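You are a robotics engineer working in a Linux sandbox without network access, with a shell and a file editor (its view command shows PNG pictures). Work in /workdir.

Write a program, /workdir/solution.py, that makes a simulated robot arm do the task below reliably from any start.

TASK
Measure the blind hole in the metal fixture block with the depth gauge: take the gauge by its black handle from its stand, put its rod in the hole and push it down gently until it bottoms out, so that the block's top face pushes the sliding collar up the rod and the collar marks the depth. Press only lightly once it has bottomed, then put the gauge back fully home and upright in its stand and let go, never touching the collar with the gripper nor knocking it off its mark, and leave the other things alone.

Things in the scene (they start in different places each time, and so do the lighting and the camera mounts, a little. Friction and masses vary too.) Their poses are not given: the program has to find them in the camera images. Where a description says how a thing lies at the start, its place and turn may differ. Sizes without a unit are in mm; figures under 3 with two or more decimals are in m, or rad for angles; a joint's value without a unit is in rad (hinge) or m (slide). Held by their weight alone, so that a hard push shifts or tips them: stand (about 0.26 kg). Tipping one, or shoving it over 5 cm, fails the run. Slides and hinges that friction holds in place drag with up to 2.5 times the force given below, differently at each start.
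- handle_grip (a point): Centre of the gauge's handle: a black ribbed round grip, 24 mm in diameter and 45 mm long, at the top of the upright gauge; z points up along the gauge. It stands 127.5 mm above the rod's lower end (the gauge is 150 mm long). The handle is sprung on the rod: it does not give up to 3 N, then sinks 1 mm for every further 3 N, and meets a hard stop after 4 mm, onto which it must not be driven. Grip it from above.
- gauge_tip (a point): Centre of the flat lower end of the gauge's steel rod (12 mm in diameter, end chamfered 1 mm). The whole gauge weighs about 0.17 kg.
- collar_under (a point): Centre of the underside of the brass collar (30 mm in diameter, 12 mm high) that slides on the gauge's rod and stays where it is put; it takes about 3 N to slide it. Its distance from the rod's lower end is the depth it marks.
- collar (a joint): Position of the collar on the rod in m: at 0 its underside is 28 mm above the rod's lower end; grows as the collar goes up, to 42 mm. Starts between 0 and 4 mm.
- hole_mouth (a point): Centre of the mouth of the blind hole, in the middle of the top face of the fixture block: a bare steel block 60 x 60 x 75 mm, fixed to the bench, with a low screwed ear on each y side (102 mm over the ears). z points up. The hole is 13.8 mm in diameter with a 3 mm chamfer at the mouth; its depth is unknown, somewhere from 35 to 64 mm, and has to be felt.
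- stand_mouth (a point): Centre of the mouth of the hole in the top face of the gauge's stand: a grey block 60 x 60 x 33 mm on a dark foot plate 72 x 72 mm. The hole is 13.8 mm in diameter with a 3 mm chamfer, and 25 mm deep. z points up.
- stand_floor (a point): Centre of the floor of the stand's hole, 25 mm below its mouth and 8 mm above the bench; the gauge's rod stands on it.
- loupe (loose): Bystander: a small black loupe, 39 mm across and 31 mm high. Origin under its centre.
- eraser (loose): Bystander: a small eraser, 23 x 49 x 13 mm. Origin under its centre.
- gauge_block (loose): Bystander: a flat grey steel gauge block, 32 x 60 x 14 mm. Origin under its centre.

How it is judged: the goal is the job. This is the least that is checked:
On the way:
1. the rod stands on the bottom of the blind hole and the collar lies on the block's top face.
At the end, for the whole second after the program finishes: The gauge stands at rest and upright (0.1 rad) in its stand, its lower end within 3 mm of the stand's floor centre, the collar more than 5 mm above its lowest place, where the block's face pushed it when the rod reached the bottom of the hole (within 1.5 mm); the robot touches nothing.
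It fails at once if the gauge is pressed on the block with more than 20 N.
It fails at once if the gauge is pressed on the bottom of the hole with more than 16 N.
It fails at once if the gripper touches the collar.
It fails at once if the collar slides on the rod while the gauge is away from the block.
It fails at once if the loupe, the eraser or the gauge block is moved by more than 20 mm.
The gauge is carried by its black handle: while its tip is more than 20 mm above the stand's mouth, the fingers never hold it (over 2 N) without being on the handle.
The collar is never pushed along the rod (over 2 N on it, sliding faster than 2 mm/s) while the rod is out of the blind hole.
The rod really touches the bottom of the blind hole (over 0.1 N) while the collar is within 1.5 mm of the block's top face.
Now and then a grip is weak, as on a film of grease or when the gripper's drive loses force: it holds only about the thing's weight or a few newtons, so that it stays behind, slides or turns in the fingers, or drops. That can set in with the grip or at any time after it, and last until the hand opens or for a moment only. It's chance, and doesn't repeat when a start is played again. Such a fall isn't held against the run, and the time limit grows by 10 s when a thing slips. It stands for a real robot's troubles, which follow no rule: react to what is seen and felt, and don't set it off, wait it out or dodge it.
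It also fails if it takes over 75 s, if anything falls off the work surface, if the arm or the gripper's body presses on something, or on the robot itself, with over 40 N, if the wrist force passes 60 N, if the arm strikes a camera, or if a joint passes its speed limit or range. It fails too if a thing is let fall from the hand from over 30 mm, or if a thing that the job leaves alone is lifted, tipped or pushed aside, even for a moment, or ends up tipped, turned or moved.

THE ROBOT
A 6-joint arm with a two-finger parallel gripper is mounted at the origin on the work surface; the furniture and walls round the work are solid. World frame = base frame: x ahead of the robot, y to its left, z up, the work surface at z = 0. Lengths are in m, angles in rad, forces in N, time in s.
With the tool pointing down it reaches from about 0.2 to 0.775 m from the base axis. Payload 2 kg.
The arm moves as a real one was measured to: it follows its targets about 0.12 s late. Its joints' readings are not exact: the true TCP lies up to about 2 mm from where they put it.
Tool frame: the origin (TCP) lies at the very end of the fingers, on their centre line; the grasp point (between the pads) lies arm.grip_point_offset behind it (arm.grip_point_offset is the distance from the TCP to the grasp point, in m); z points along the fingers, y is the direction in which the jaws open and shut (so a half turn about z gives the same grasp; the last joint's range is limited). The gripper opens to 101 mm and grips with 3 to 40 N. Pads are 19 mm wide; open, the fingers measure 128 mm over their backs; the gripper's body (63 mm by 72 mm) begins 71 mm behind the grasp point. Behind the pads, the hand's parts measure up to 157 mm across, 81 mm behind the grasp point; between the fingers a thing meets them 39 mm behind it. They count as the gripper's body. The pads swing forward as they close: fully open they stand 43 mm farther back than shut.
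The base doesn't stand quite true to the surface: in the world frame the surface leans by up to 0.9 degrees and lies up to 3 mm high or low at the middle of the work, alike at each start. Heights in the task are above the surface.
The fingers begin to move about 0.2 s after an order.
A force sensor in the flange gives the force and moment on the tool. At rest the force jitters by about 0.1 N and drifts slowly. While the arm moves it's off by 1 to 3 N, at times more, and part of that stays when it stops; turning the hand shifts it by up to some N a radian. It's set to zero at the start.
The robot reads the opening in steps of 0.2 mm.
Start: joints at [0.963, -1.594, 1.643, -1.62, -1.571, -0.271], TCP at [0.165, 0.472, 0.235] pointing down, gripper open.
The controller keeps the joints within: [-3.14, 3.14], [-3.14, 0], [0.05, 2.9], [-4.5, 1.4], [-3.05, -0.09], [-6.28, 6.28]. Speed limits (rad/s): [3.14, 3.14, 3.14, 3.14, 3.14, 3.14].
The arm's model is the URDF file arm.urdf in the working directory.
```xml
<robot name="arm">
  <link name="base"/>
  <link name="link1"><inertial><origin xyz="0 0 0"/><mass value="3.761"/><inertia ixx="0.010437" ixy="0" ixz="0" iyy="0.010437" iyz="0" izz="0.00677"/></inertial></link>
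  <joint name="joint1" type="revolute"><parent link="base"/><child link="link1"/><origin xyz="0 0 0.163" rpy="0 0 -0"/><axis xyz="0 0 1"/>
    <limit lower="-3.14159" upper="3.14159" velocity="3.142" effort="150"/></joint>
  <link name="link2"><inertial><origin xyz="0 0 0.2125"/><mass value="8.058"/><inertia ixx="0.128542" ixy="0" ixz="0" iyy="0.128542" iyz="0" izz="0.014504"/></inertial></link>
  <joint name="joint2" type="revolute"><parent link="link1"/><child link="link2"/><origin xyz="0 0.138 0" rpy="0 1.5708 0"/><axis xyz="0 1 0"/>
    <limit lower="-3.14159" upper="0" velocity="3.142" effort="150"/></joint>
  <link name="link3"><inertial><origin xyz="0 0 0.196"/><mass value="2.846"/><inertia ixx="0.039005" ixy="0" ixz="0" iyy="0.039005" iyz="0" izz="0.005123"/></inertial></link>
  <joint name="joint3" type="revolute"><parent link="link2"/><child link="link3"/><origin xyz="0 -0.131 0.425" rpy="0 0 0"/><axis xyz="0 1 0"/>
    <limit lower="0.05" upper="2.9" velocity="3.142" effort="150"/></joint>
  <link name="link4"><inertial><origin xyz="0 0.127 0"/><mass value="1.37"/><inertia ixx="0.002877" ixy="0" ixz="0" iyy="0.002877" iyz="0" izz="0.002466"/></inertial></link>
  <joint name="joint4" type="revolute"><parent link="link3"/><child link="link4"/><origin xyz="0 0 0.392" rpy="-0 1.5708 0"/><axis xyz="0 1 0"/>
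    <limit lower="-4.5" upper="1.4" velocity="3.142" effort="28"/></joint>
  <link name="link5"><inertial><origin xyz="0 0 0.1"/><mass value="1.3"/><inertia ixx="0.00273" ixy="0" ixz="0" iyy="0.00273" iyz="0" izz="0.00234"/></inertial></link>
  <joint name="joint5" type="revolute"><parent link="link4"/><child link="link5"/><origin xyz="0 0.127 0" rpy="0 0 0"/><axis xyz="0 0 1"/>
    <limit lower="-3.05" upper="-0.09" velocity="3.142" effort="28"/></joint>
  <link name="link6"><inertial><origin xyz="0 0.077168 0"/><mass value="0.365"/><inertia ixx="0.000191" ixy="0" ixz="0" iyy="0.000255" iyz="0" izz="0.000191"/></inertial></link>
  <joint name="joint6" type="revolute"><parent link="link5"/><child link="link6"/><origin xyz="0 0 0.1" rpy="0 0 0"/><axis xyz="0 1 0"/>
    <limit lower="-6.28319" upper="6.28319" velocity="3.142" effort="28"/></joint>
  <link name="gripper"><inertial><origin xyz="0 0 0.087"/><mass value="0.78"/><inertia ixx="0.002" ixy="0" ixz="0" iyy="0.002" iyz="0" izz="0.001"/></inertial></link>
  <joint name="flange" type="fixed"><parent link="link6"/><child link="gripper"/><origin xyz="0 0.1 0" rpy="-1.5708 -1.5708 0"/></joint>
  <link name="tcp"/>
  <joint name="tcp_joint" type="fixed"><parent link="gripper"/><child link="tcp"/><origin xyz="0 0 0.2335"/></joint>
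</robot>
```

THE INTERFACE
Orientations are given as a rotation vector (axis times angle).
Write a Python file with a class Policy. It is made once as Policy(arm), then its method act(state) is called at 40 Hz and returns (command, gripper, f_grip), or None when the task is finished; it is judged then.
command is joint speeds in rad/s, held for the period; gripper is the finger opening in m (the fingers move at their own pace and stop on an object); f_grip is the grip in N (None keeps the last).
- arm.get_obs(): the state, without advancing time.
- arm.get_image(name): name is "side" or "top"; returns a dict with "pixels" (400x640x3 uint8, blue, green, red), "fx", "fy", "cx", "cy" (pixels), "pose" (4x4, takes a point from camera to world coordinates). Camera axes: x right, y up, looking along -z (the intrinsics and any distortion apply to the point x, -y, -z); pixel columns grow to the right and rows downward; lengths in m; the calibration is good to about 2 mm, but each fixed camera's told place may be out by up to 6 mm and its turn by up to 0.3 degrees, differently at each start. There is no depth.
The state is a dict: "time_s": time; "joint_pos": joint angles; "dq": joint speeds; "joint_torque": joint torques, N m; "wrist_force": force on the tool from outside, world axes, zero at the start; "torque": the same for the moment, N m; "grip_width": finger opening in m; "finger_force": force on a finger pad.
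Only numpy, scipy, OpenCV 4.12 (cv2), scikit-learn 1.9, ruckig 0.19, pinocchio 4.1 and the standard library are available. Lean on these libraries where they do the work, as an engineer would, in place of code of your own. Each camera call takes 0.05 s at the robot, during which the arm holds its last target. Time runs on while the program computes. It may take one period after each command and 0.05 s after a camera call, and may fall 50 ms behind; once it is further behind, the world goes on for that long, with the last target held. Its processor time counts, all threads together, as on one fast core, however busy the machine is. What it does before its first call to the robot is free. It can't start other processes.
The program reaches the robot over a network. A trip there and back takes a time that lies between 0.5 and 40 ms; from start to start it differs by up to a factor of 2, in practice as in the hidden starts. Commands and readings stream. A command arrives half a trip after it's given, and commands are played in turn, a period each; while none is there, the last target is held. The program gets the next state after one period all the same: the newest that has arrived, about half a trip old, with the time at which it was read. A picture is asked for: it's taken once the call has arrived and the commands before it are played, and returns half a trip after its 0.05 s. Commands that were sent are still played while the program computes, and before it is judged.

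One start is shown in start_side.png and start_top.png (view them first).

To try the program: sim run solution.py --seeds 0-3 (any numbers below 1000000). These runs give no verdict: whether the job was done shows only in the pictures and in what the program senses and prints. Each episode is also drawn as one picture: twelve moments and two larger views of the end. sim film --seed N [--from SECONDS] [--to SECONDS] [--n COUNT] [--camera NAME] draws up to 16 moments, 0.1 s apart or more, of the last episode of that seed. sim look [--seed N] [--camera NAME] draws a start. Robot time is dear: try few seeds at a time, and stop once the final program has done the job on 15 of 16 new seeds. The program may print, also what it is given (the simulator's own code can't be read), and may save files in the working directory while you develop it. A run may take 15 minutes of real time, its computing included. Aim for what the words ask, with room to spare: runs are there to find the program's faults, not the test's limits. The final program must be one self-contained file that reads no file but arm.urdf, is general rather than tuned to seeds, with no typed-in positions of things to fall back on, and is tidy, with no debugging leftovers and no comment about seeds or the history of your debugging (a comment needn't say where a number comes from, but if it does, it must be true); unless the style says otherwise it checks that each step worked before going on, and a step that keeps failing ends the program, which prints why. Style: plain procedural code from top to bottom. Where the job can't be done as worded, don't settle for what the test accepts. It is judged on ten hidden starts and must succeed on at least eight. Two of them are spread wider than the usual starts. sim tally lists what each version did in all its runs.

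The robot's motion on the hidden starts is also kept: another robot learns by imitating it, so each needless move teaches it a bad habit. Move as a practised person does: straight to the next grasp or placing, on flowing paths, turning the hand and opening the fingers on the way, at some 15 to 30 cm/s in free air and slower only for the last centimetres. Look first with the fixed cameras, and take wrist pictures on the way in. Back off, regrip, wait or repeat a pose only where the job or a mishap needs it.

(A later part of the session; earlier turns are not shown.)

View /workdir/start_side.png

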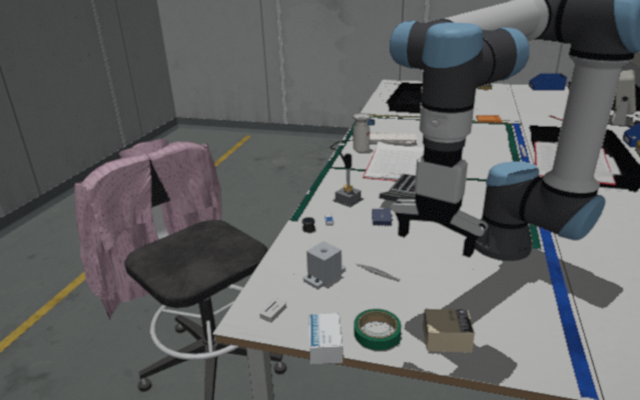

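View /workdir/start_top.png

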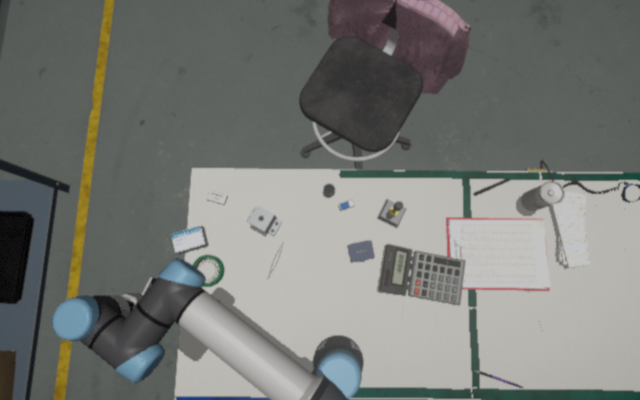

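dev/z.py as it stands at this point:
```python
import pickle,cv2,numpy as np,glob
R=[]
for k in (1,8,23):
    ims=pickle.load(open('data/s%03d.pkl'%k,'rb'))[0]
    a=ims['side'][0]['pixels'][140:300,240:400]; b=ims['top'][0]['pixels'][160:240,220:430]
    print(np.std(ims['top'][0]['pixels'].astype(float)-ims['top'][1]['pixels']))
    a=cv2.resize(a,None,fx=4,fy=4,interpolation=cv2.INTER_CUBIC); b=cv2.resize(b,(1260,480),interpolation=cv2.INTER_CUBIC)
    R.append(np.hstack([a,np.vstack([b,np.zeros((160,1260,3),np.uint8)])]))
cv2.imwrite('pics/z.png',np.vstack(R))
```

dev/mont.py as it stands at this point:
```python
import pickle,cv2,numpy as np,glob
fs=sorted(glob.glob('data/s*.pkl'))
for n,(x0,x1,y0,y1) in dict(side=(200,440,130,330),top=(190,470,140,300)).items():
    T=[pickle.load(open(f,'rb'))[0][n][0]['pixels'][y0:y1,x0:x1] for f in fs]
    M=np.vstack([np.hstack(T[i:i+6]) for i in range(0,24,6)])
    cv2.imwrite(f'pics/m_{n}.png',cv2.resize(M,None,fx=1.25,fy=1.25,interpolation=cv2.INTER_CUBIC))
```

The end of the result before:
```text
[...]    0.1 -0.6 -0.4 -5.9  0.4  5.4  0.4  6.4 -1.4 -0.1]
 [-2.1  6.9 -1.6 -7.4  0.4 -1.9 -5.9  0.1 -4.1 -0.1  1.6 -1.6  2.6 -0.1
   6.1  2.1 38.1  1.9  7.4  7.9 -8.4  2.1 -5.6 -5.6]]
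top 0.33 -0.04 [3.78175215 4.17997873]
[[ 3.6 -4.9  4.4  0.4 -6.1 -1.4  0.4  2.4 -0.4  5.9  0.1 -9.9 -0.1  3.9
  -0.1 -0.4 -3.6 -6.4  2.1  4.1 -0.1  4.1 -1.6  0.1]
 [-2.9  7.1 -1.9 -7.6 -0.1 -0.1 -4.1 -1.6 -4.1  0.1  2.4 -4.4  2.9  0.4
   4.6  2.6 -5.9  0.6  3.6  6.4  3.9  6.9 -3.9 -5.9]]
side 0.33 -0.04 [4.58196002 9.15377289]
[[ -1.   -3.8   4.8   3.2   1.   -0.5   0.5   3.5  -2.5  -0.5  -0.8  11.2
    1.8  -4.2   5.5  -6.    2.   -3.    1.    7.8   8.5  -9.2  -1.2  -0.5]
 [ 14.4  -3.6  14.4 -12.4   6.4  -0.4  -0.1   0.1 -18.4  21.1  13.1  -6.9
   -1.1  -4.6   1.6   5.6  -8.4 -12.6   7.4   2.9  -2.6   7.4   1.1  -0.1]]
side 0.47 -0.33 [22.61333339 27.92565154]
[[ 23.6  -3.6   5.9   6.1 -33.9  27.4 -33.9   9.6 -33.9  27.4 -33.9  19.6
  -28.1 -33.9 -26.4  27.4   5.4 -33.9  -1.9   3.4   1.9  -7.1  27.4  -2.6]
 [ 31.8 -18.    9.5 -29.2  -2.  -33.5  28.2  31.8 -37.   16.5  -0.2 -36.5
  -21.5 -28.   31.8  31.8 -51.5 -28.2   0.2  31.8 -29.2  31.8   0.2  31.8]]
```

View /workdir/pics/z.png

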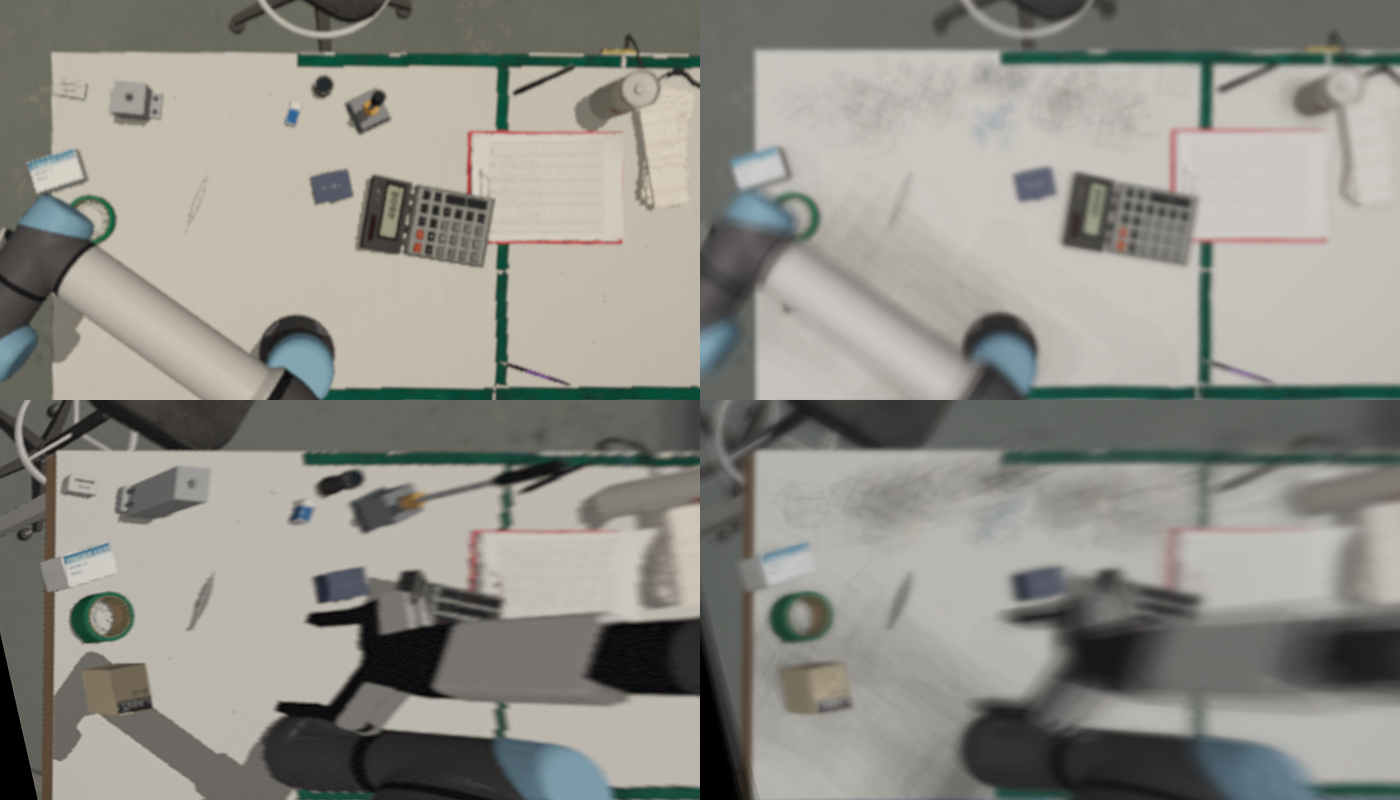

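```bash
cd /workdir; cat > dev/z.py <<'E'
import pickle,cv2,numpy as np,glob
R=[]
for k in (1,10):
    ims=pickle.load(open('data/s%03d.pkl'%k,'rb'))[0]
    a=ims['side'][0]['pixels'][90:280,360:550]; b=ims['top'][0]['pixels'][210:400,40:380]
    g=lambda a:cv2.resize((255*(a/255.)**0.7).astype(np.uint8),None,fx=3.6,fy=3.6,interpolation=cv2.INTER_CUBIC)
    R.append(np.hstack([g(a),g(b)]))
cv2.imwrite('pics/z.png',np.vstack(R))
E
python dev/z.py
```

View /workdir/pics/z.png

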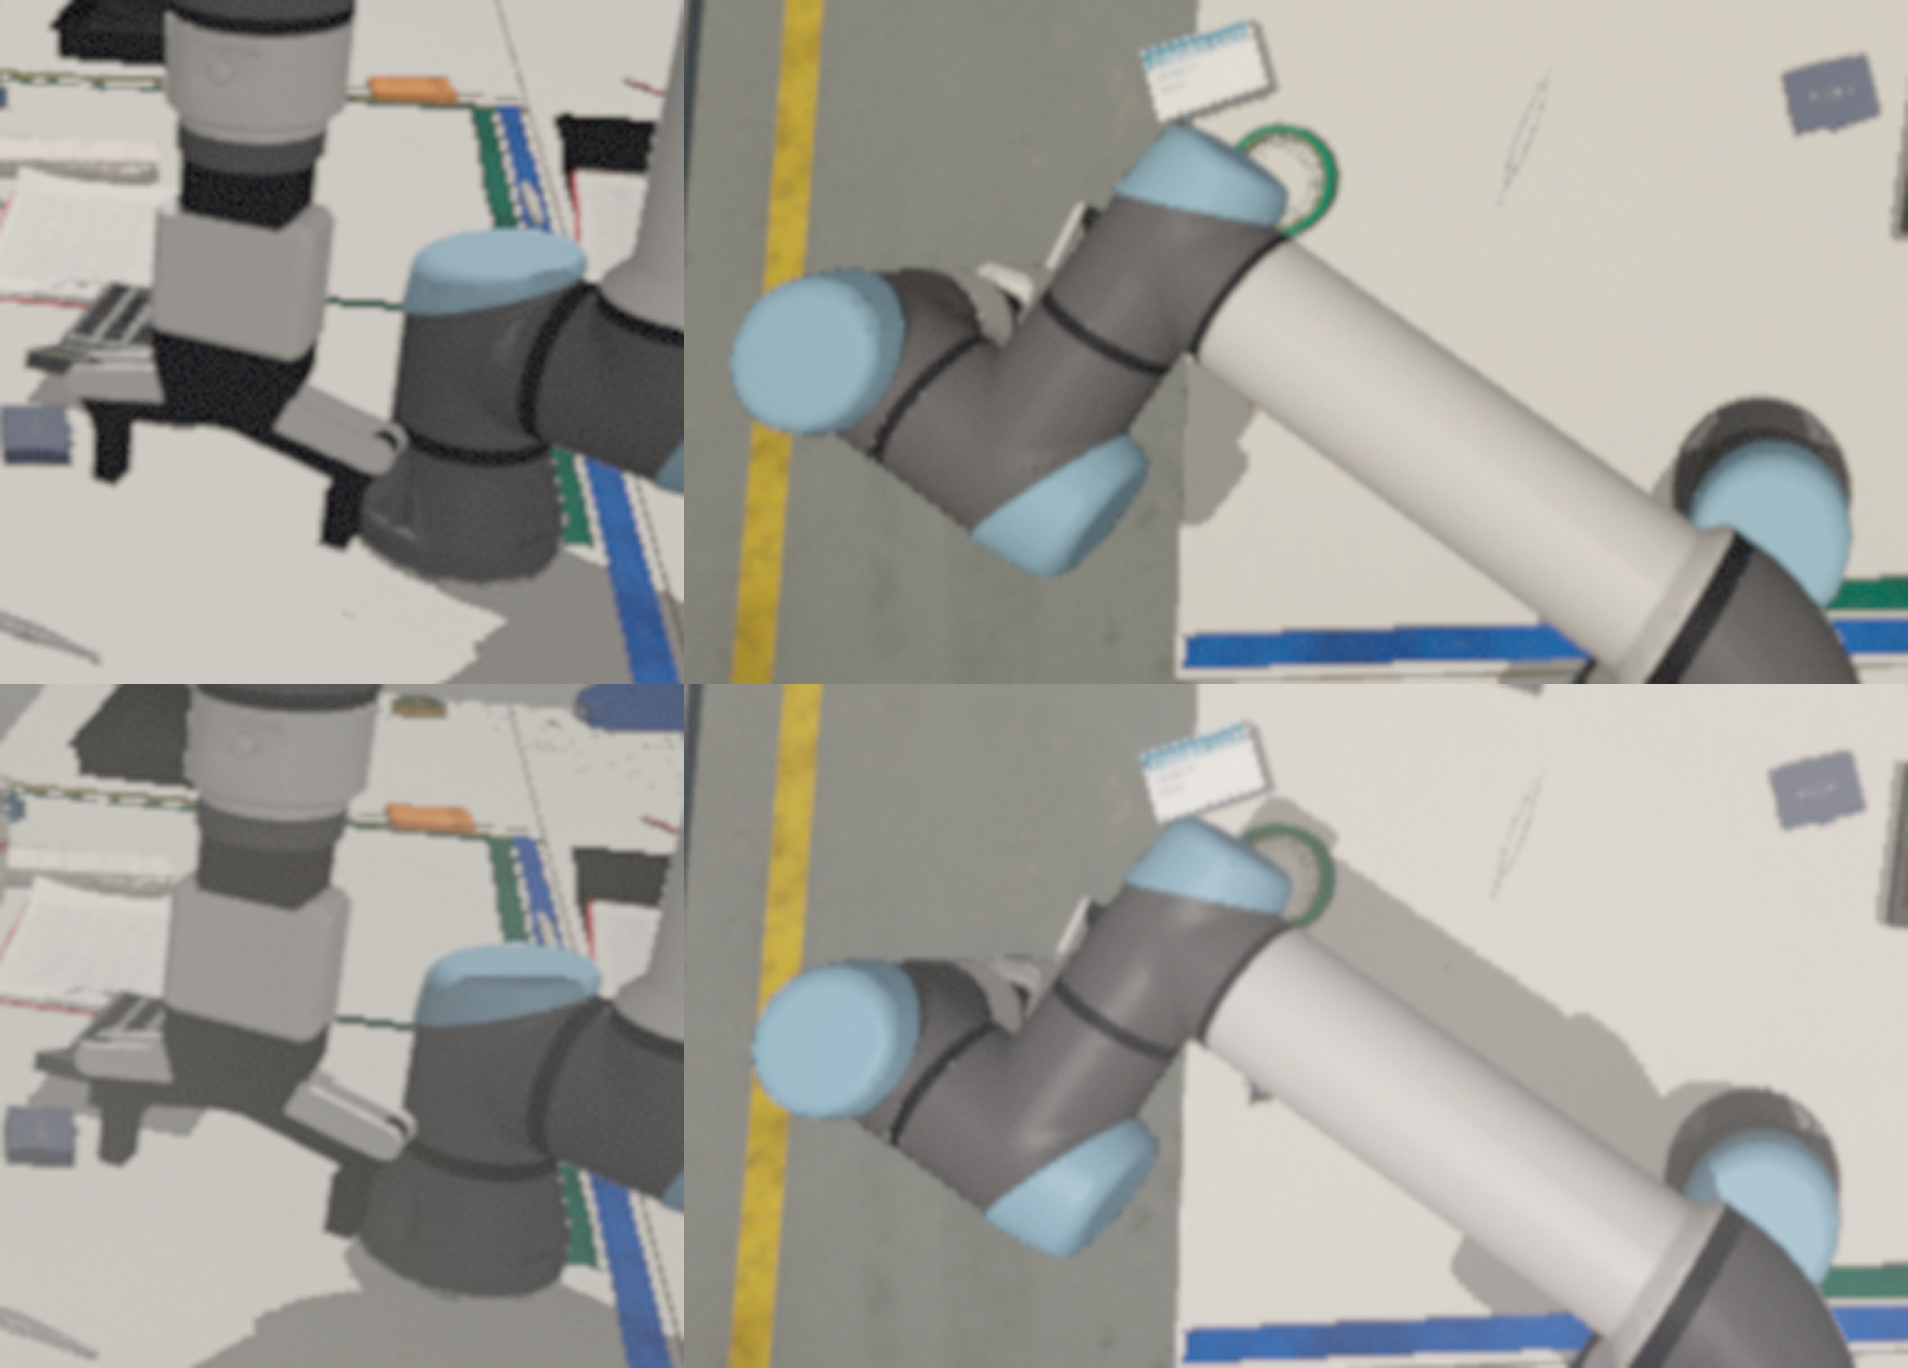

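```bash
cd /workdir; cat > dev/z.py <<'E'
import pickle,cv2,numpy as np,glob
R=[]
for k in (1,10,11,23):
    ims=pickle.load(open('data/s%03d.pkl'%k,'rb'))[0]
    r=[]
    for n in ('side','top'):
        im=ims[n][0]['pixels'].astype(np.float32)
        g=im.sum(2); w=np.median(im[g>np.percentile(g,80)],0); im=im/w
        b,g_,rr=im.transpose(2,0,1)
        c=(b-rr)
        r.append(np.clip(np.dstack([c*600,(g_-rr)*600,(b-g_)*600]),0,255).astype(np.uint8))
        print(k,n,w)
    R.append(np.hstack(r))
cv2.imwrite('pics/z.png',np.vstack(R))
E
python dev/z.py
```

View /workdir/pics/z.png

```text
1 side [172. 181. 186.]
1 top [175. 189. 196.]
10 side [167. 175. 179.]
10 top [189. 199. 205.]
11 side [156. 160. 161.]
11 top [185. 191. 196.]
23 side [148. 159. 164.]
23 top [164. 177. 185.]
```

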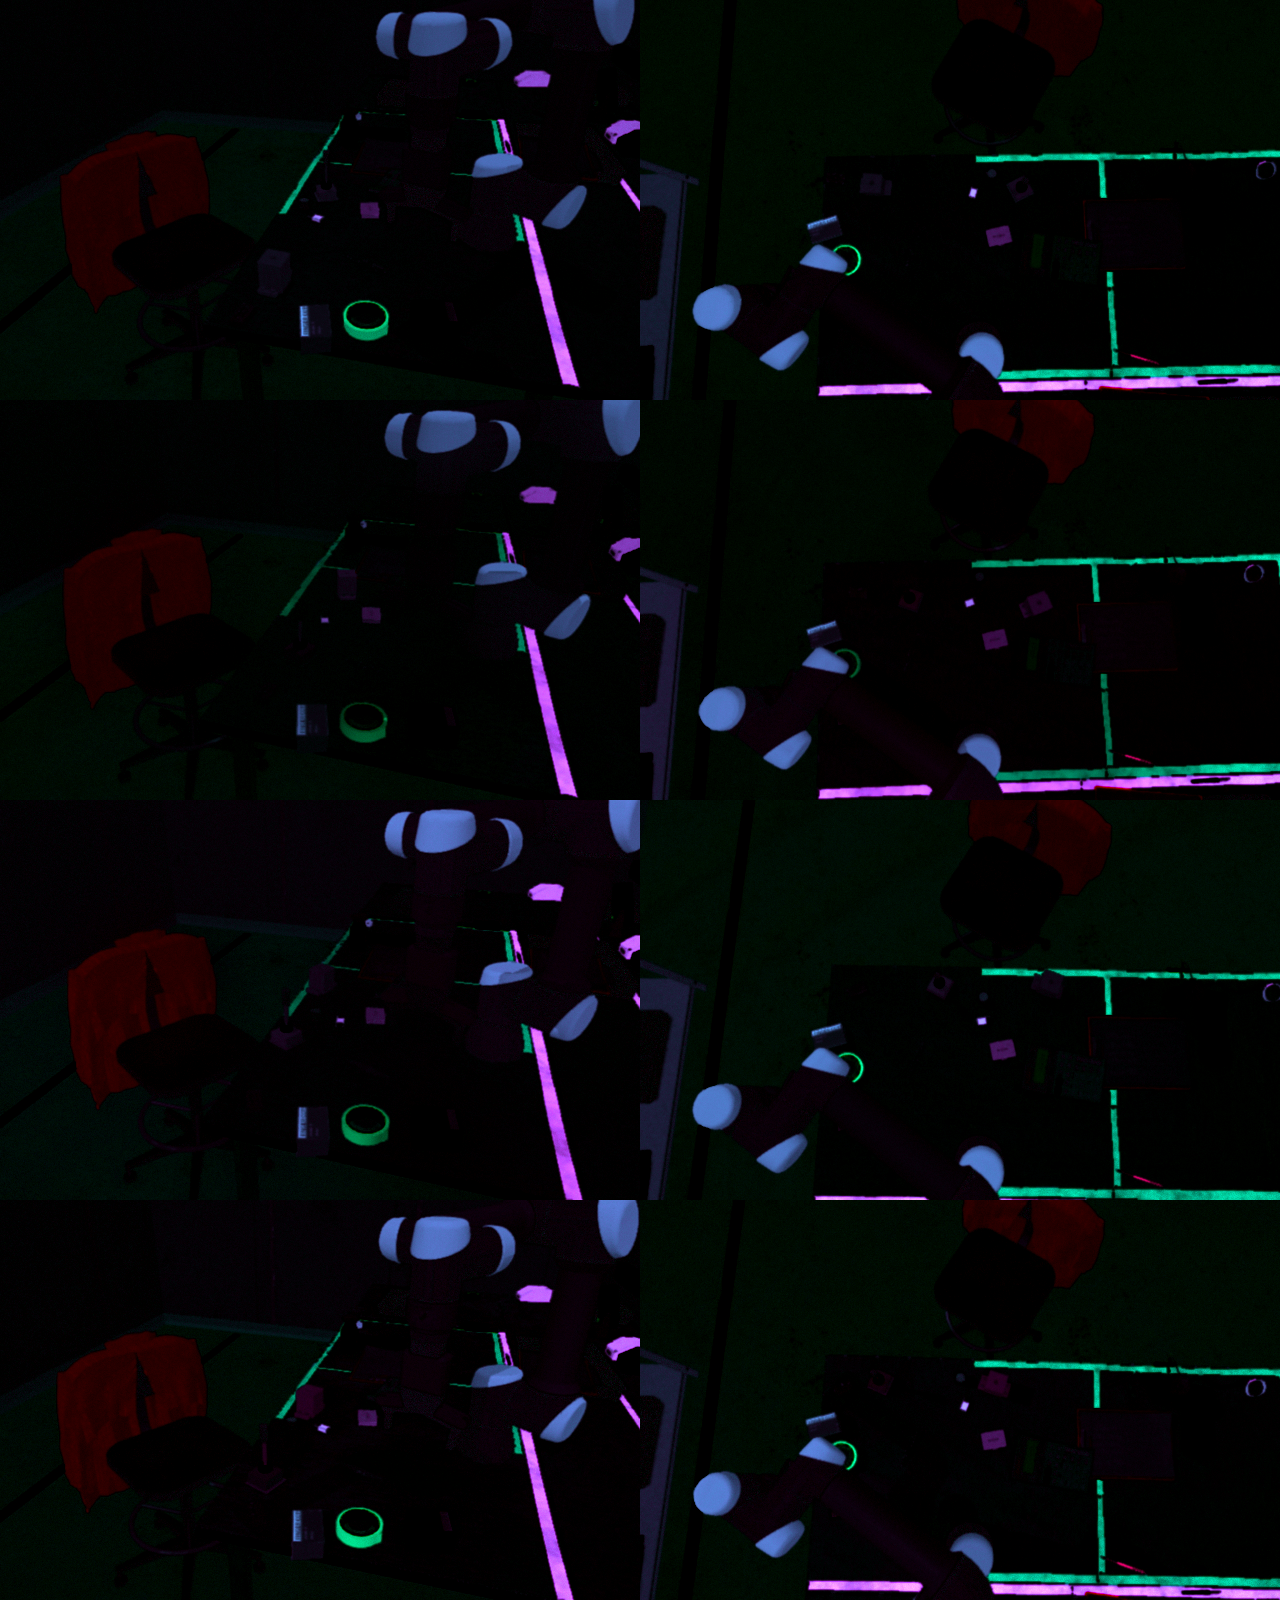

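```bash
cd /workdir; cat > dev/vis.py <<'E'
import cv2
import numpy as np
from scipy.optimize import least_squares
from scipy.spatial.transform import Rotation

UP = np.array([0.0, 0.0, 1.0])
BLOCK_TOP = 0.075
STAND_TOP, STAND_FLOOR = 0.033, 0.008
COLLAR_LOW = 0.028

def project(cam, points):
    local = (points - cam["pose"][:3, 3]) @ cam["pose"][:3, :3]
    return np.stack([cam["cx"] - cam["fx"] * local[..., 0] / local[..., 2],
                     cam["cy"] + cam["fy"] * local[..., 1] / local[..., 2]], -1)

def back_project(cam, pixel, height):
    ray = cam["pose"][:3, :3] @ [(pixel[0] - cam["cx"]) / cam["fx"], (cam["cy"] - pixel[1]) / cam["fy"], -1.0]
    eye = cam["pose"][:3, 3]
    return eye + ray * (height - eye[2]) / ray[2]

def take_picture(c):
    cam = dict(c)
    pixels = cam["pixels"].astype(np.float32)
    sample = pixels[::4, ::4].reshape(-1, 3)
    level = sample.sum(1)
    cam["image"] = pixels / np.median(sample[level > np.percentile(level, 80)], 0)
    return cam

def blobs(mask, smallest):
    _, _, stats, centres = cv2.connectedComponentsWithStats(mask.astype(np.uint8))
    keep = stats[1:, cv2.CC_STAT_AREA] >= smallest
    return centres[1:][keep], stats[1:, cv2.CC_STAT_AREA][keep]

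def cap_blobs(cam):
    b, g, r = cv2.split(cv2.GaussianBlur(cam["image"], (0, 0), 0.6))
    blue = b - r
    near_max = cv2.dilate(blue, np.ones((5, 5), np.uint8))
    mask = (blue > 0.5 * near_max) & (near_max > 0.07) & (g - r > 0.4 * blue) & (g - r < 0.95 * blue)
    return blobs(cv2.morphologyEx(mask.astype(np.uint8), cv2.MORPH_OPEN, np.ones((3, 3), np.uint8)), 150)

def brass_blobs(cam):
    b, g, r = cv2.split(cam["image"])
    warm = r - b
    return blobs((warm > 0.08) & (warm > 0.17 * r) & (g - b > 0.35 * warm) & (g - b < 0.9 * warm)
                 & (warm > 0.4 * cv2.dilate(warm, np.ones((5, 5), np.uint8))), 8)

def box(half_x, half_y, z0, z1, y=0.0):
    ring = np.array([[half_x, y + half_y], [-half_x, y + half_y], [-half_x, y - half_y], [half_x, y - half_y]])
    return np.stack([np.c_[ring, np.full(4, z)] for z in (z0, z1)])

def cylinder(radius, z0, z1, x=0.0, y=0.0):
    angle = np.arange(16) * np.pi / 8
    return np.stack([np.c_[x + radius * np.cos(angle), y + radius * np.sin(angle), np.full(16, z)] for z in (z0, z1)])

def gauge_solids(collar):
    z = COLLAR_LOW + collar
    return [cylinder(0.006, 0, z), cylinder(0.015, z, z + 0.012), cylinder(0.006, z + 0.012, 0.105), cylinder(0.012, 0.105, 0.150)]

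def stand_solids():
    return [box(0.036, 0.036, 0, 0.004), box(0.030, 0.030, 0.004, STAND_TOP)] + [s + STAND_FLOOR * UP for s in gauge_solids(0.002)[1:]]

EW,EH,SX,SY,SR,SH=0.024,0.008,0.012,0.041,0.005,0.004
def block_solids(eye_y):
    def ear(s):
        return [box(EW, 0.0105, 0, EH, s * 0.0405)] + [cylinder(SR, EH, EH+SH, x, s * SY) for x in (-SX, SX)]
    body = [box(0.030, 0.030, 0, BLOCK_TOP), cylinder(0.0099, BLOCK_TOP, BLOCK_TOP), cylinder(0.0069, BLOCK_TOP - 0.003, BLOCK_TOP - 0.003)]
    ears = {s: ear(s) for s in (-1, 1)}
    return sum([ears[s] for s in ears if s * eye_y <= 0.03], []) + body + sum([ears[s] for s in ears if s * eye_y > 0.03], [])

def placed(solids, position, rotvec):
    turn = Rotation.from_rotvec(rotvec).as_matrix()
    return [s @ turn.T + position for s in solids]

def faces(cam, solids):
    out = []
    for solid in solids:
        low, high = project(cam, solid)
        if len(low) == 4:
            sides = [np.array([low[i - 1], low[i], high[i], high[i - 1]]) for i in range(4)]
            out += [f if cv2.contourArea(f.astype(np.float32), True) < 0 else None for f in sides]
        else:
            out.append(cv2.convexHull(np.vstack([low, high]).astype(np.float32))[:, 0])
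        out.append(high)
    return out

FINE=6
BLUR=0.8
def coverage(cam, solids, corner, size):
    w, h = size
    labels = np.zeros((h * FINE, w * FINE), np.uint8)
    polygons = faces(cam, solids)
    for k, polygon in enumerate(polygons):
        if polygon is not None:
            cv2.fillConvexPoly(labels, np.round(((polygon - corner + 0.5) * FINE - 0.5) * 16).astype(np.int32), k + 1, cv2.LINE_8, 4)
    n = len(polygons) + 1
    cell = (np.arange(h * FINE)[:, None] // FINE * w + np.arange(w * FINE) // FINE) * n
    share = np.bincount((cell + labels).ravel(), minlength=w * h * n).reshape(h, w, n).astype(np.float32) / FINE ** 2
    return cv2.GaussianBlur(share, (5, 5), BLUR)

def fit_model(cam, model, start, steps, rounds=6, dbg=None):
    p = np.array(start, float)
    outline = project(cam, np.vstack([s.reshape(-1, 3) for s in model(p)]))
    corner = np.maximum(np.floor(outline.min(0)).astype(int) - 7, 0)
    far = np.minimum(np.ceil(outline.max(0)).astype(int) + 8, cam["image"].shape[1::-1])
    patch = cam["image"][corner[1]:far[1], corner[0]:far[0]]
    for _ in range(rounds):
        share = coverage(cam, model(p), corner, far - corner)
        outside = (share[..., 0] > 0.99).astype(np.float32)
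        behind = (cv2.GaussianBlur(patch * outside[..., None], (0, 0), 1.2) / (cv2.GaussianBlur(outside, (0, 0), 1.2)[..., None] + 1e-9))
        use = outside == 0
        a = share[use][:, 1:]
        target = patch[use] - share[use][:, :1] * behind[use]
        colours = np.linalg.solve(a.T @ a + 0.02 * np.eye(a.shape[1]), a.T @ target + 0.02 * patch[use].mean(0))
        error = target - a @ colours
        columns = []
        for step in np.diag(steps):
            change = (coverage(cam, model(p + step), corner, far - corner) - coverage(cam, model(p - step), corner, far - corner))[use] / 2
            change = change[:, 1:] @ colours + change[:, :1] * behind[use]
            columns.append(change - a @ np.linalg.solve(a.T @ a + 0.02 * np.eye(a.shape[1]), a.T @ change))
        weight = 1 / np.sqrt(1 + (error ** 2).mean(1, keepdims=True) / 0.04 ** 2)
        move = np.linalg.lstsq(np.stack([(c * weight).ravel() for c in columns], 1), (error * weight).ravel(), rcond=None)[0]
        p += np.clip(move, -3, 3) * steps
        if np.abs(move).max() < 0.1:
            break
    if dbg is not None:
        m=patch.copy(); m[use]-=error; dbg.append(np.hstack([patch,m]))
    return p, np.sqrt((error ** 2).mean()) / patch[use].std()

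def edge_map(cam):
    if "edges" not in cam:
        cam["edges"] = [cv2.Sobel(cam["image"].mean(2), cv2.CV_32F, *d, scale=1 / 8) for d in ((1, 0), (0, 1))]
    return cam["edges"]

def box_edge_search(cam, solid, reach):
    gx, gy = edge_map(cam)
    points, normals = [], []
    for f in faces(cam, [solid]):
        if f is not None:
            along = np.roll(f, 1, 0) - f
            length = np.linalg.norm(along, axis=1, keepdims=True)
            for t in (0.15, 0.38, 0.62, 0.85):
                points.append(f + t * along)
                normals.append(along[:, ::-1] * [1, -1] / length * np.minimum(length / 12, 1))
    points, normals = np.round(np.vstack(points)).astype(int), np.vstack(normals)
    shifts = np.mgrid[-reach:reach + 1, -reach:reach + 1].reshape(2, -1).T
    u, v = np.clip(points + shifts[:, None], 0, [gx.shape[1] - 1, gx.shape[0] - 1]).transpose(2, 0, 1)
    across = np.abs(gx[v, u] * normals[:, 0] + gy[v, u] * normals[:, 1])
    along = np.abs(gy[v, u] * normals[:, 0] - gx[v, u] * normals[:, 1])
    score = ((across - along) / (np.hypot(gx[v, u], gy[v, u]) + 0.015)).sum(1) / np.linalg.norm(normals, axis=1).sum()
    return score.max(), shifts[score.argmax()]

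def in_reach(p):
    return 0.2 < np.hypot(p[0], p[1]) < 0.8 and p[0]>0

def search_box(cams, solid, position):
    best = None
    for yaw in np.arange(-4, 5) * np.pi / 18:
        there = placed([solid], position, yaw * UP)[0]
        found = [box_edge_search(cams[n], there, r) for n, r in (("top", 1), ("side", RS))]
        score = found[0][0] + found[1][0]
        if best is None or score > best[0]:
            best = (score, yaw, {n: back_project(cams[n], project(cams[n], position) + f[1], position[2]) for n, f in zip(("top", "side"), found)})
    return best
RS=8
def block_candidates(cams):
    top = cams["top"]
    grey = top["image"].mean(2)
    ring = np.zeros((13, 13), np.uint8)
    cv2.circle(ring, (6, 6), 6, 1)
    spot = cv2.GaussianBlur(grey, (0, 0), 1.0)
    darkest, lightest = cv2.erode(grey, ring), cv2.dilate(grey, ring)
    depth = (darkest - spot - 0.3*(lightest-darkest)) / (lightest+0.05)
    v, u = np.nonzero((spot == cv2.erode(spot, np.ones((5, 5), np.uint8))) & (depth > 0.02))
    order = np.argsort(-depth[v, u])
    out = [(back_project(top, (u[i], v[i]), BLOCK_TOP) - BLOCK_TOP * UP, depth[v[i], u[i]]) for i in order]
    return [c for c in out if in_reach(c[0])][:8]

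def gauge_candidates(cams):
    out = []
    seen, _ = brass_blobs(cams["side"])
    for pixel, area in zip(*brass_blobs(cams["top"])):
        collar = back_project(cams["top"], pixel, 0.046)
        if in_reach(collar) and area < 200 and np.linalg.norm(seen - project(cams["side"], collar), axis=1).min() < 14:
            out.append(collar - 0.046 * UP)
    return out
E
cat > dev/t1.py <<'E'
import sys,pickle,glob,time; sys.path.insert(0,'dev')
from vis import *
np.set_printoptions(precision=4,suppress=True,linewidth=200)
D=[];OBS=[]
for f in sorted(glob.glob('data/s*.pkl')):
    ims=pickle.load(open(f,'rb'))[0]; t=time.process_time()
    cams={n:take_picture(ims[n][0]) for n in ims}
    bc=block_candidates(cams); gc=gauge_candidates(cams)
    B=[search_box(cams,box(.03,.03,0,.075),c[0]) for c in bc]; G=[search_box(cams,box(.03,.03,0,.033),c) for c in gc]
    b=max(B,key=lambda r:r[0]); g=max(G,key=lambda r:r[0]); t1=time.process_time()-t
    o={};d=[]
    for n,cam in cams.items():
        def bm(p):
            pos=np.r_[p[:2],0];e=Rotation.from_rotvec(-p[2]*UP).apply(cam['pose'][:3,3]-pos)
            return placed(block_solids(ey),pos,p[2]*UP)
        r=[]
        for yaw in (b[1],b[1]+np.pi/2):
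            ey=Rotation.from_rotvec(-yaw*UP).apply(cam['pose'][:3,3]-b[2][n])[1]; dd=[]
            r.append((*fit_model(cam,bm,[*b[2][n][:2],yaw],[.001,.001,.03],8,dd),dd[0]))
        r=min(r,key=lambda r:r[1]); o['b',n]=r[:2]; d.append(r[2])
        o['g',n]=fit_model(cam,lambda p:placed(stand_solids(),np.r_[p[:2],0],p[2]*UP),[*g[2][n][:2],g[1]],[.001,.001,.03],8,d)
        o['caps',n]=cap_blobs(cam); o['cam',n]={k:v for k,v in ims[n][0].items() if k!='pixels'}
    OBS.append(o)
    print(f[-7:-4],'%.2f %.2f'%(t1,time.process_time()-t),[(round(float(r[0]),2),round(float(c[1]),2)) for r,c in zip(B,bc)],[round(float(r[0]),2) for r in G])
    for k in 'bg': print('    ',k,o[k,'top'][0],o[k,'side'][0]-o[k,'top'][0],'%.2f %.2f'%(o[k,'top'][1],o[k,'side'][1]))
    D.append(np.hstack([np.pad(x,((0,max(0,100-len(x))),(0,0),(0,0)))[:100] for x in d]))
pickle.dump(OBS,open('data/obs.pk','wb'))
M=np.vstack([np.pad(x,((0,0),(0,480-x.shape[1]),(0,0))) for x in D[:4]])
cv2.imwrite('pics/z.png',cv2.resize(np.clip(M*200,0,255).astype(np.uint8),None,fx=4,fy=4,interpolation=cv2.INTER_CUBIC))
for n in ('top','side'): print(OBS[0]['caps',n])
E
OMP_NUM_THREADS=1 python dev/t1.py
```

View /workdir/pics/z.png

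```text
000 0.09 0.40 [(1.14, 0.31), (0.25, 0.18), (0.28, 0.11), (0.26, 0.03)] [1.23]
     b [ 0.5423 -0.1454  0.2099] [-0.0097  0.0212  0.0119] 0.29 0.34
     g [ 0.5299  0.1768 -0.4919] [-0.0098  0.0189 -0.004 ] 0.35 0.21
001 0.09 0.47 [(1.14, 0.37), (0.35, 0.03), (0.34, 0.02)] [1.1]
     b [ 0.4903  0.3275 -0.0928] [ 0.0034 -0.0091  0.0201] 0.19 0.20
     g [ 0.475  -0.1337  0.4435] [ 0.0031 -0.0067 -0.0573] 0.34 0.34
002 0.09 0.43 [(1.17, 0.38), (0.21, 0.2), (0.2, 0.11), (0.68, 0.04), (0.28, 0.04)] [1.11]
     b [ 0.5192 -0.0879  1.1375] [-0.0003  0.022   0.0315] 0.26 0.33
     g [ 0.4963  0.2602 -0.4049] [-0.0018  0.0124 -0.0082] 0.34 0.30
003 0.09 0.39 [(1.29, 0.39), (0.39, 0.14), (0.3, 0.07), (0.39, 0.05), (0.24, 0.03)] [1.22]
     b [ 0.4743  0.2674 -0.3448] [ 0.0021 -0.0025  0.0053] 0.18 0.18
     g [ 0.4742 -0.1091  0.0802] [ 0.0015 -0.0027  0.0123] 0.19 0.26
004 0.10 0.43 [(1.16, 0.43), (0.58, 0.03), (0.39, 0.02), (0.29, 0.02)] [1.21]
     b [ 0.4579 -0.2799 -0.335 ] [0.0067 0.012  0.016 ] 0.16 0.24
     g [ 0.483   0.1335 -0.4236] [0.0051 0.0104 0.0042] 0.22 0.19
005 0.11 0.60 [(1.17, 0.44), (0.21, 0.06), (0.42, 0.05), (0.38, 0.02)] [1.12]
     b [ 0.4859  0.2209 -0.4637] [0.0011 0.0006 0.0148] 0.19 0.19
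     g [ 0.4307 -0.2267 -0.2219] [0.0025 0.0086 0.0324] 0.34 0.32
006 0.16 0.47 [(1.15, 0.37), (0.73, 0.14), (0.33, 0.07), (0.2, 0.05), (0.55, 0.03), (0.84, 0.03), (0.2, 0.02), (0.23, 0.02)] [1.15]
     b [ 0.48   -0.0933 -0.1715] [-0.0015  0.0036  0.0389] 0.17 0.18
     g [ 0.4463  0.2713 -0.1263] [ 0.0005  0.0068 -0.0138] 0.27 0.29
007 0.16 0.58 [(1.32, 0.46), (0.42, 0.13), (0.78, 0.11), (0.34, 0.11), (0.47, 0.04), (0.23, 0.03), (0.36, 0.02), (0.29, 0.02)] [1.16]
     b [0.5081 0.3064 0.3293] [ 0.0001  0.0006 -0.0011] 0.20 0.21
     g [ 0.4857 -0.0959 -0.2733] [-0.0005  0.0068  0.0003] 0.25 0.25
008 0.11 0.50 [(1.07, 0.41), (0.27, 0.13), (0.36, 0.05), (0.69, 0.04), (0.3, 0.02)] [1.07]
     b [ 0.456  -0.2249  1.4376] [ 0.0016 -0.0146 -1.5359] 0.21 0.22
     g [0.4192 0.2459 0.2874] [-0.0003 -0.0075 -0.002 ] 0.33 0.26
009 0.09 0.42 [(1.11, 0.43), (0.51, 0.13), (0.25, 0.1), (0.26, 0.05), (0.36, 0.03), (0.13, 0.02)] [1.1]
     b [0.5207 0.1988 0.4146] [-0.0076  0.0165  0.0046] 0.18 0.22
     g [ 0.5072 -0.1247  0.271 ] [-0.0072  0.03    0.0047] 0.32 0.26
010 0.08 0.41 [(1.09, 0.34), (0.21, 0.12), (0.19, 0.09), (0.28, 0.02)] [1.13]
     b [ 0.4361 -0.2044  1.899 ] [ 0.0004  0.0133 -1.6076] 0.21 0.45
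     g [ 0.4681  0.2027 -0.349 ] [-0.0014  0.0124 -0.0157] 0.26 0.36
011 0.08 0.44 [(1.16, 0.36), (0.49, 0.1), (0.16, 0.1), (0.09, 0.06)] [1.14]
     b [ 0.528  -0.2165  1.2218] [ 0.0203 -0.0024 -1.572 ] 0.27 0.37
     g [ 0.5244  0.1304 -0.486 ] [ 0.021  -0.0014 -0.0086] 0.28 0.28
012 0.10 0.42 [(1.17, 0.43), (0.18, 0.13), (0.22, 0.12), (0.27, 0.06), (0.36, 0.04), (0.39, 0.03)] [1.26]
     b [ 0.4718  0.2378 -0.3734] [ 0.0013 -0.0013  0.0224] 0.21 0.19
     g [ 0.4762 -0.2463 -0.3269] [0.0056 0.0029 0.0124] 0.31 0.36
013 0.07 0.38 [(1.12, 0.32), (0.22, 0.09), (0.15, 0.03)] [1.12]
     b [ 0.5076  0.2561 -0.5098] [-0.0074 -0.0039  0.0092] 0.17 0.18
     g [ 0.4506 -0.1323 -0.2431] [-0.0072  0.0033  0.0157] 0.31 0.28
014 0.10 0.45 [(1.17, 0.3), (0.22, 0.17), (0.77, 0.13), (0.41, 0.08), (0.23, 0.08), (0.32, 0.05), (0.34, 0.02)] [1.13]
     b [0.5244 0.137  1.7861] [ 0.0072 -0.0032 -1.5607] 0.26 0.29
     g [ 0.5127 -0.2391  0.3585] [ 0.0062  0.002  -0.0401] 0.43 0.37
015 0.09 0.50 [(1.09, 0.38), (0.24, 0.05), (0.16, 0.05), (0.2, 0.02), (0.35, 0.02)] [1.2]
     b [ 0.4302 -0.2463  1.4148] [-0.0046  0.0111 -1.488 ] 0.16 0.24
     g [ 0.4387  0.2332 -0.4663] [-0.0039  0.007  -0.0055] 0.28 0.29
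016 0.17 0.54 [(1.31, 0.41), (0.76, 0.16), (0.26, 0.08), (0.38, 0.07), (0.21, 0.06), (0.4, 0.02), (0.37, 0.02), (0.33, 0.02)] [1.08]
     b [0.5374 0.1022 1.9261] [ 0.0076 -0.0026 -1.6028] 0.25 0.26
     g [ 0.542  -0.3457 -0.158 ] [0.0063 0.0006 0.0172] 0.29 0.32
017 0.09 0.44 [(1.05, 0.38), (0.34, 0.02)] [1.18]
     b [ 0.4535 -0.2735  0.1128] [ 0.0067 -0.0145  0.0306] 0.17 0.26
     g [ 0.4971  0.0987 -0.1386] [ 0.0057 -0.0088  0.0022] 0.31 0.31
018 0.09 0.44 [(1.13, 0.38), (0.29, 0.16), (0.25, 0.11), (0.18, 0.04), (0.31, 0.02)] [1.23]
     b [0.4337 0.3192 1.6402] [-0.0009  0.0023 -1.5406] 0.20 0.22
     g [ 0.4725 -0.0961 -0.4189] [-0.0018  0.0088 -0.0013] 0.24 0.30
019 0.07 0.40 [(1.18, 0.3), (0.19, 0.13), (0.27, 0.12)] [1.11]
     b [0.5381 0.2639 0.0284] [ 0.004  -0.0047  0.0303] 0.23 0.24
     g [ 0.5304 -0.1593 -0.429 ] [ 0.0029  0.0019 -0.0431] 0.34 0.28
020 0.09 0.45 [(1.09, 0.33), (0.35, 0.09), (0.31, 0.08), (0.68, 0.05), (0.22, 0.04)] [1.08]
     b [0.474  0.236  2.0573] [ 0.0096  0.0022 -1.5992] 0.27 0.25
     g [ 0.4835 -0.21   -0.0073] [0.0101 0.0009 0.0326] 0.38 0.33
021 0.12 0.66 [(1.17, 0.4), (0.43, 0.06), (0.67, 0.06), (0.13, 0.02)] [1.13]
     b [ 0.5321 -0.1376  1.1889] [-0.0131  0.0082 -1.5452] 0.26 0.27
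     g [ 0.544   0.219  -0.4125] [-0.0158  0.0035 -0.0154] 0.35 0.32
022 0.08 0.39 [(1.2, 0.41), (0.67, 0.17), (0.21, 0.15)] [1.3]
     b [0.5079 0.1422 1.9112] [-0.0006  0.0033 -1.5819] 0.19 0.23
     g [ 0.5131 -0.1628  0.1414] [-0.002   0.0115  0.0469] 0.26 0.29
023 0.12 0.50 [(1.11, 0.37), (0.24, 0.18), (0.69, 0.13), (0.59, 0.04), (0.42, 0.03)] [1.1]
     b [ 0.5072 -0.075   1.2906] [ 0.0009  0.0076 -1.5571] 0.20 0.29
     g [ 0.5127  0.2983 -0.3882] [-0.0026  0.0063  0.0106] 0.30 0.27
(array([[ 24.4103, 267.7389],
       [193.1407, 262.876 ],
       [ 85.8578, 307.904 ],
       [152.4564, 354.3857],
       [349.9096, 359.8903]]), array([5255,  782, 1709, 1032, 1139], dtype=int32))
(array([[616.5168,  18.9086],
       [432.2723,  29.8104],
       [384.5126,  34.4121],
       [500.8271,  38.5918],
       [498.6473, 169.1652],
       [570.6832, 212.6477],
       [302.5902, 326.5533]]), array([1521, 2152,  677,  561,  896, 1070,  244], dtype=int32))
```

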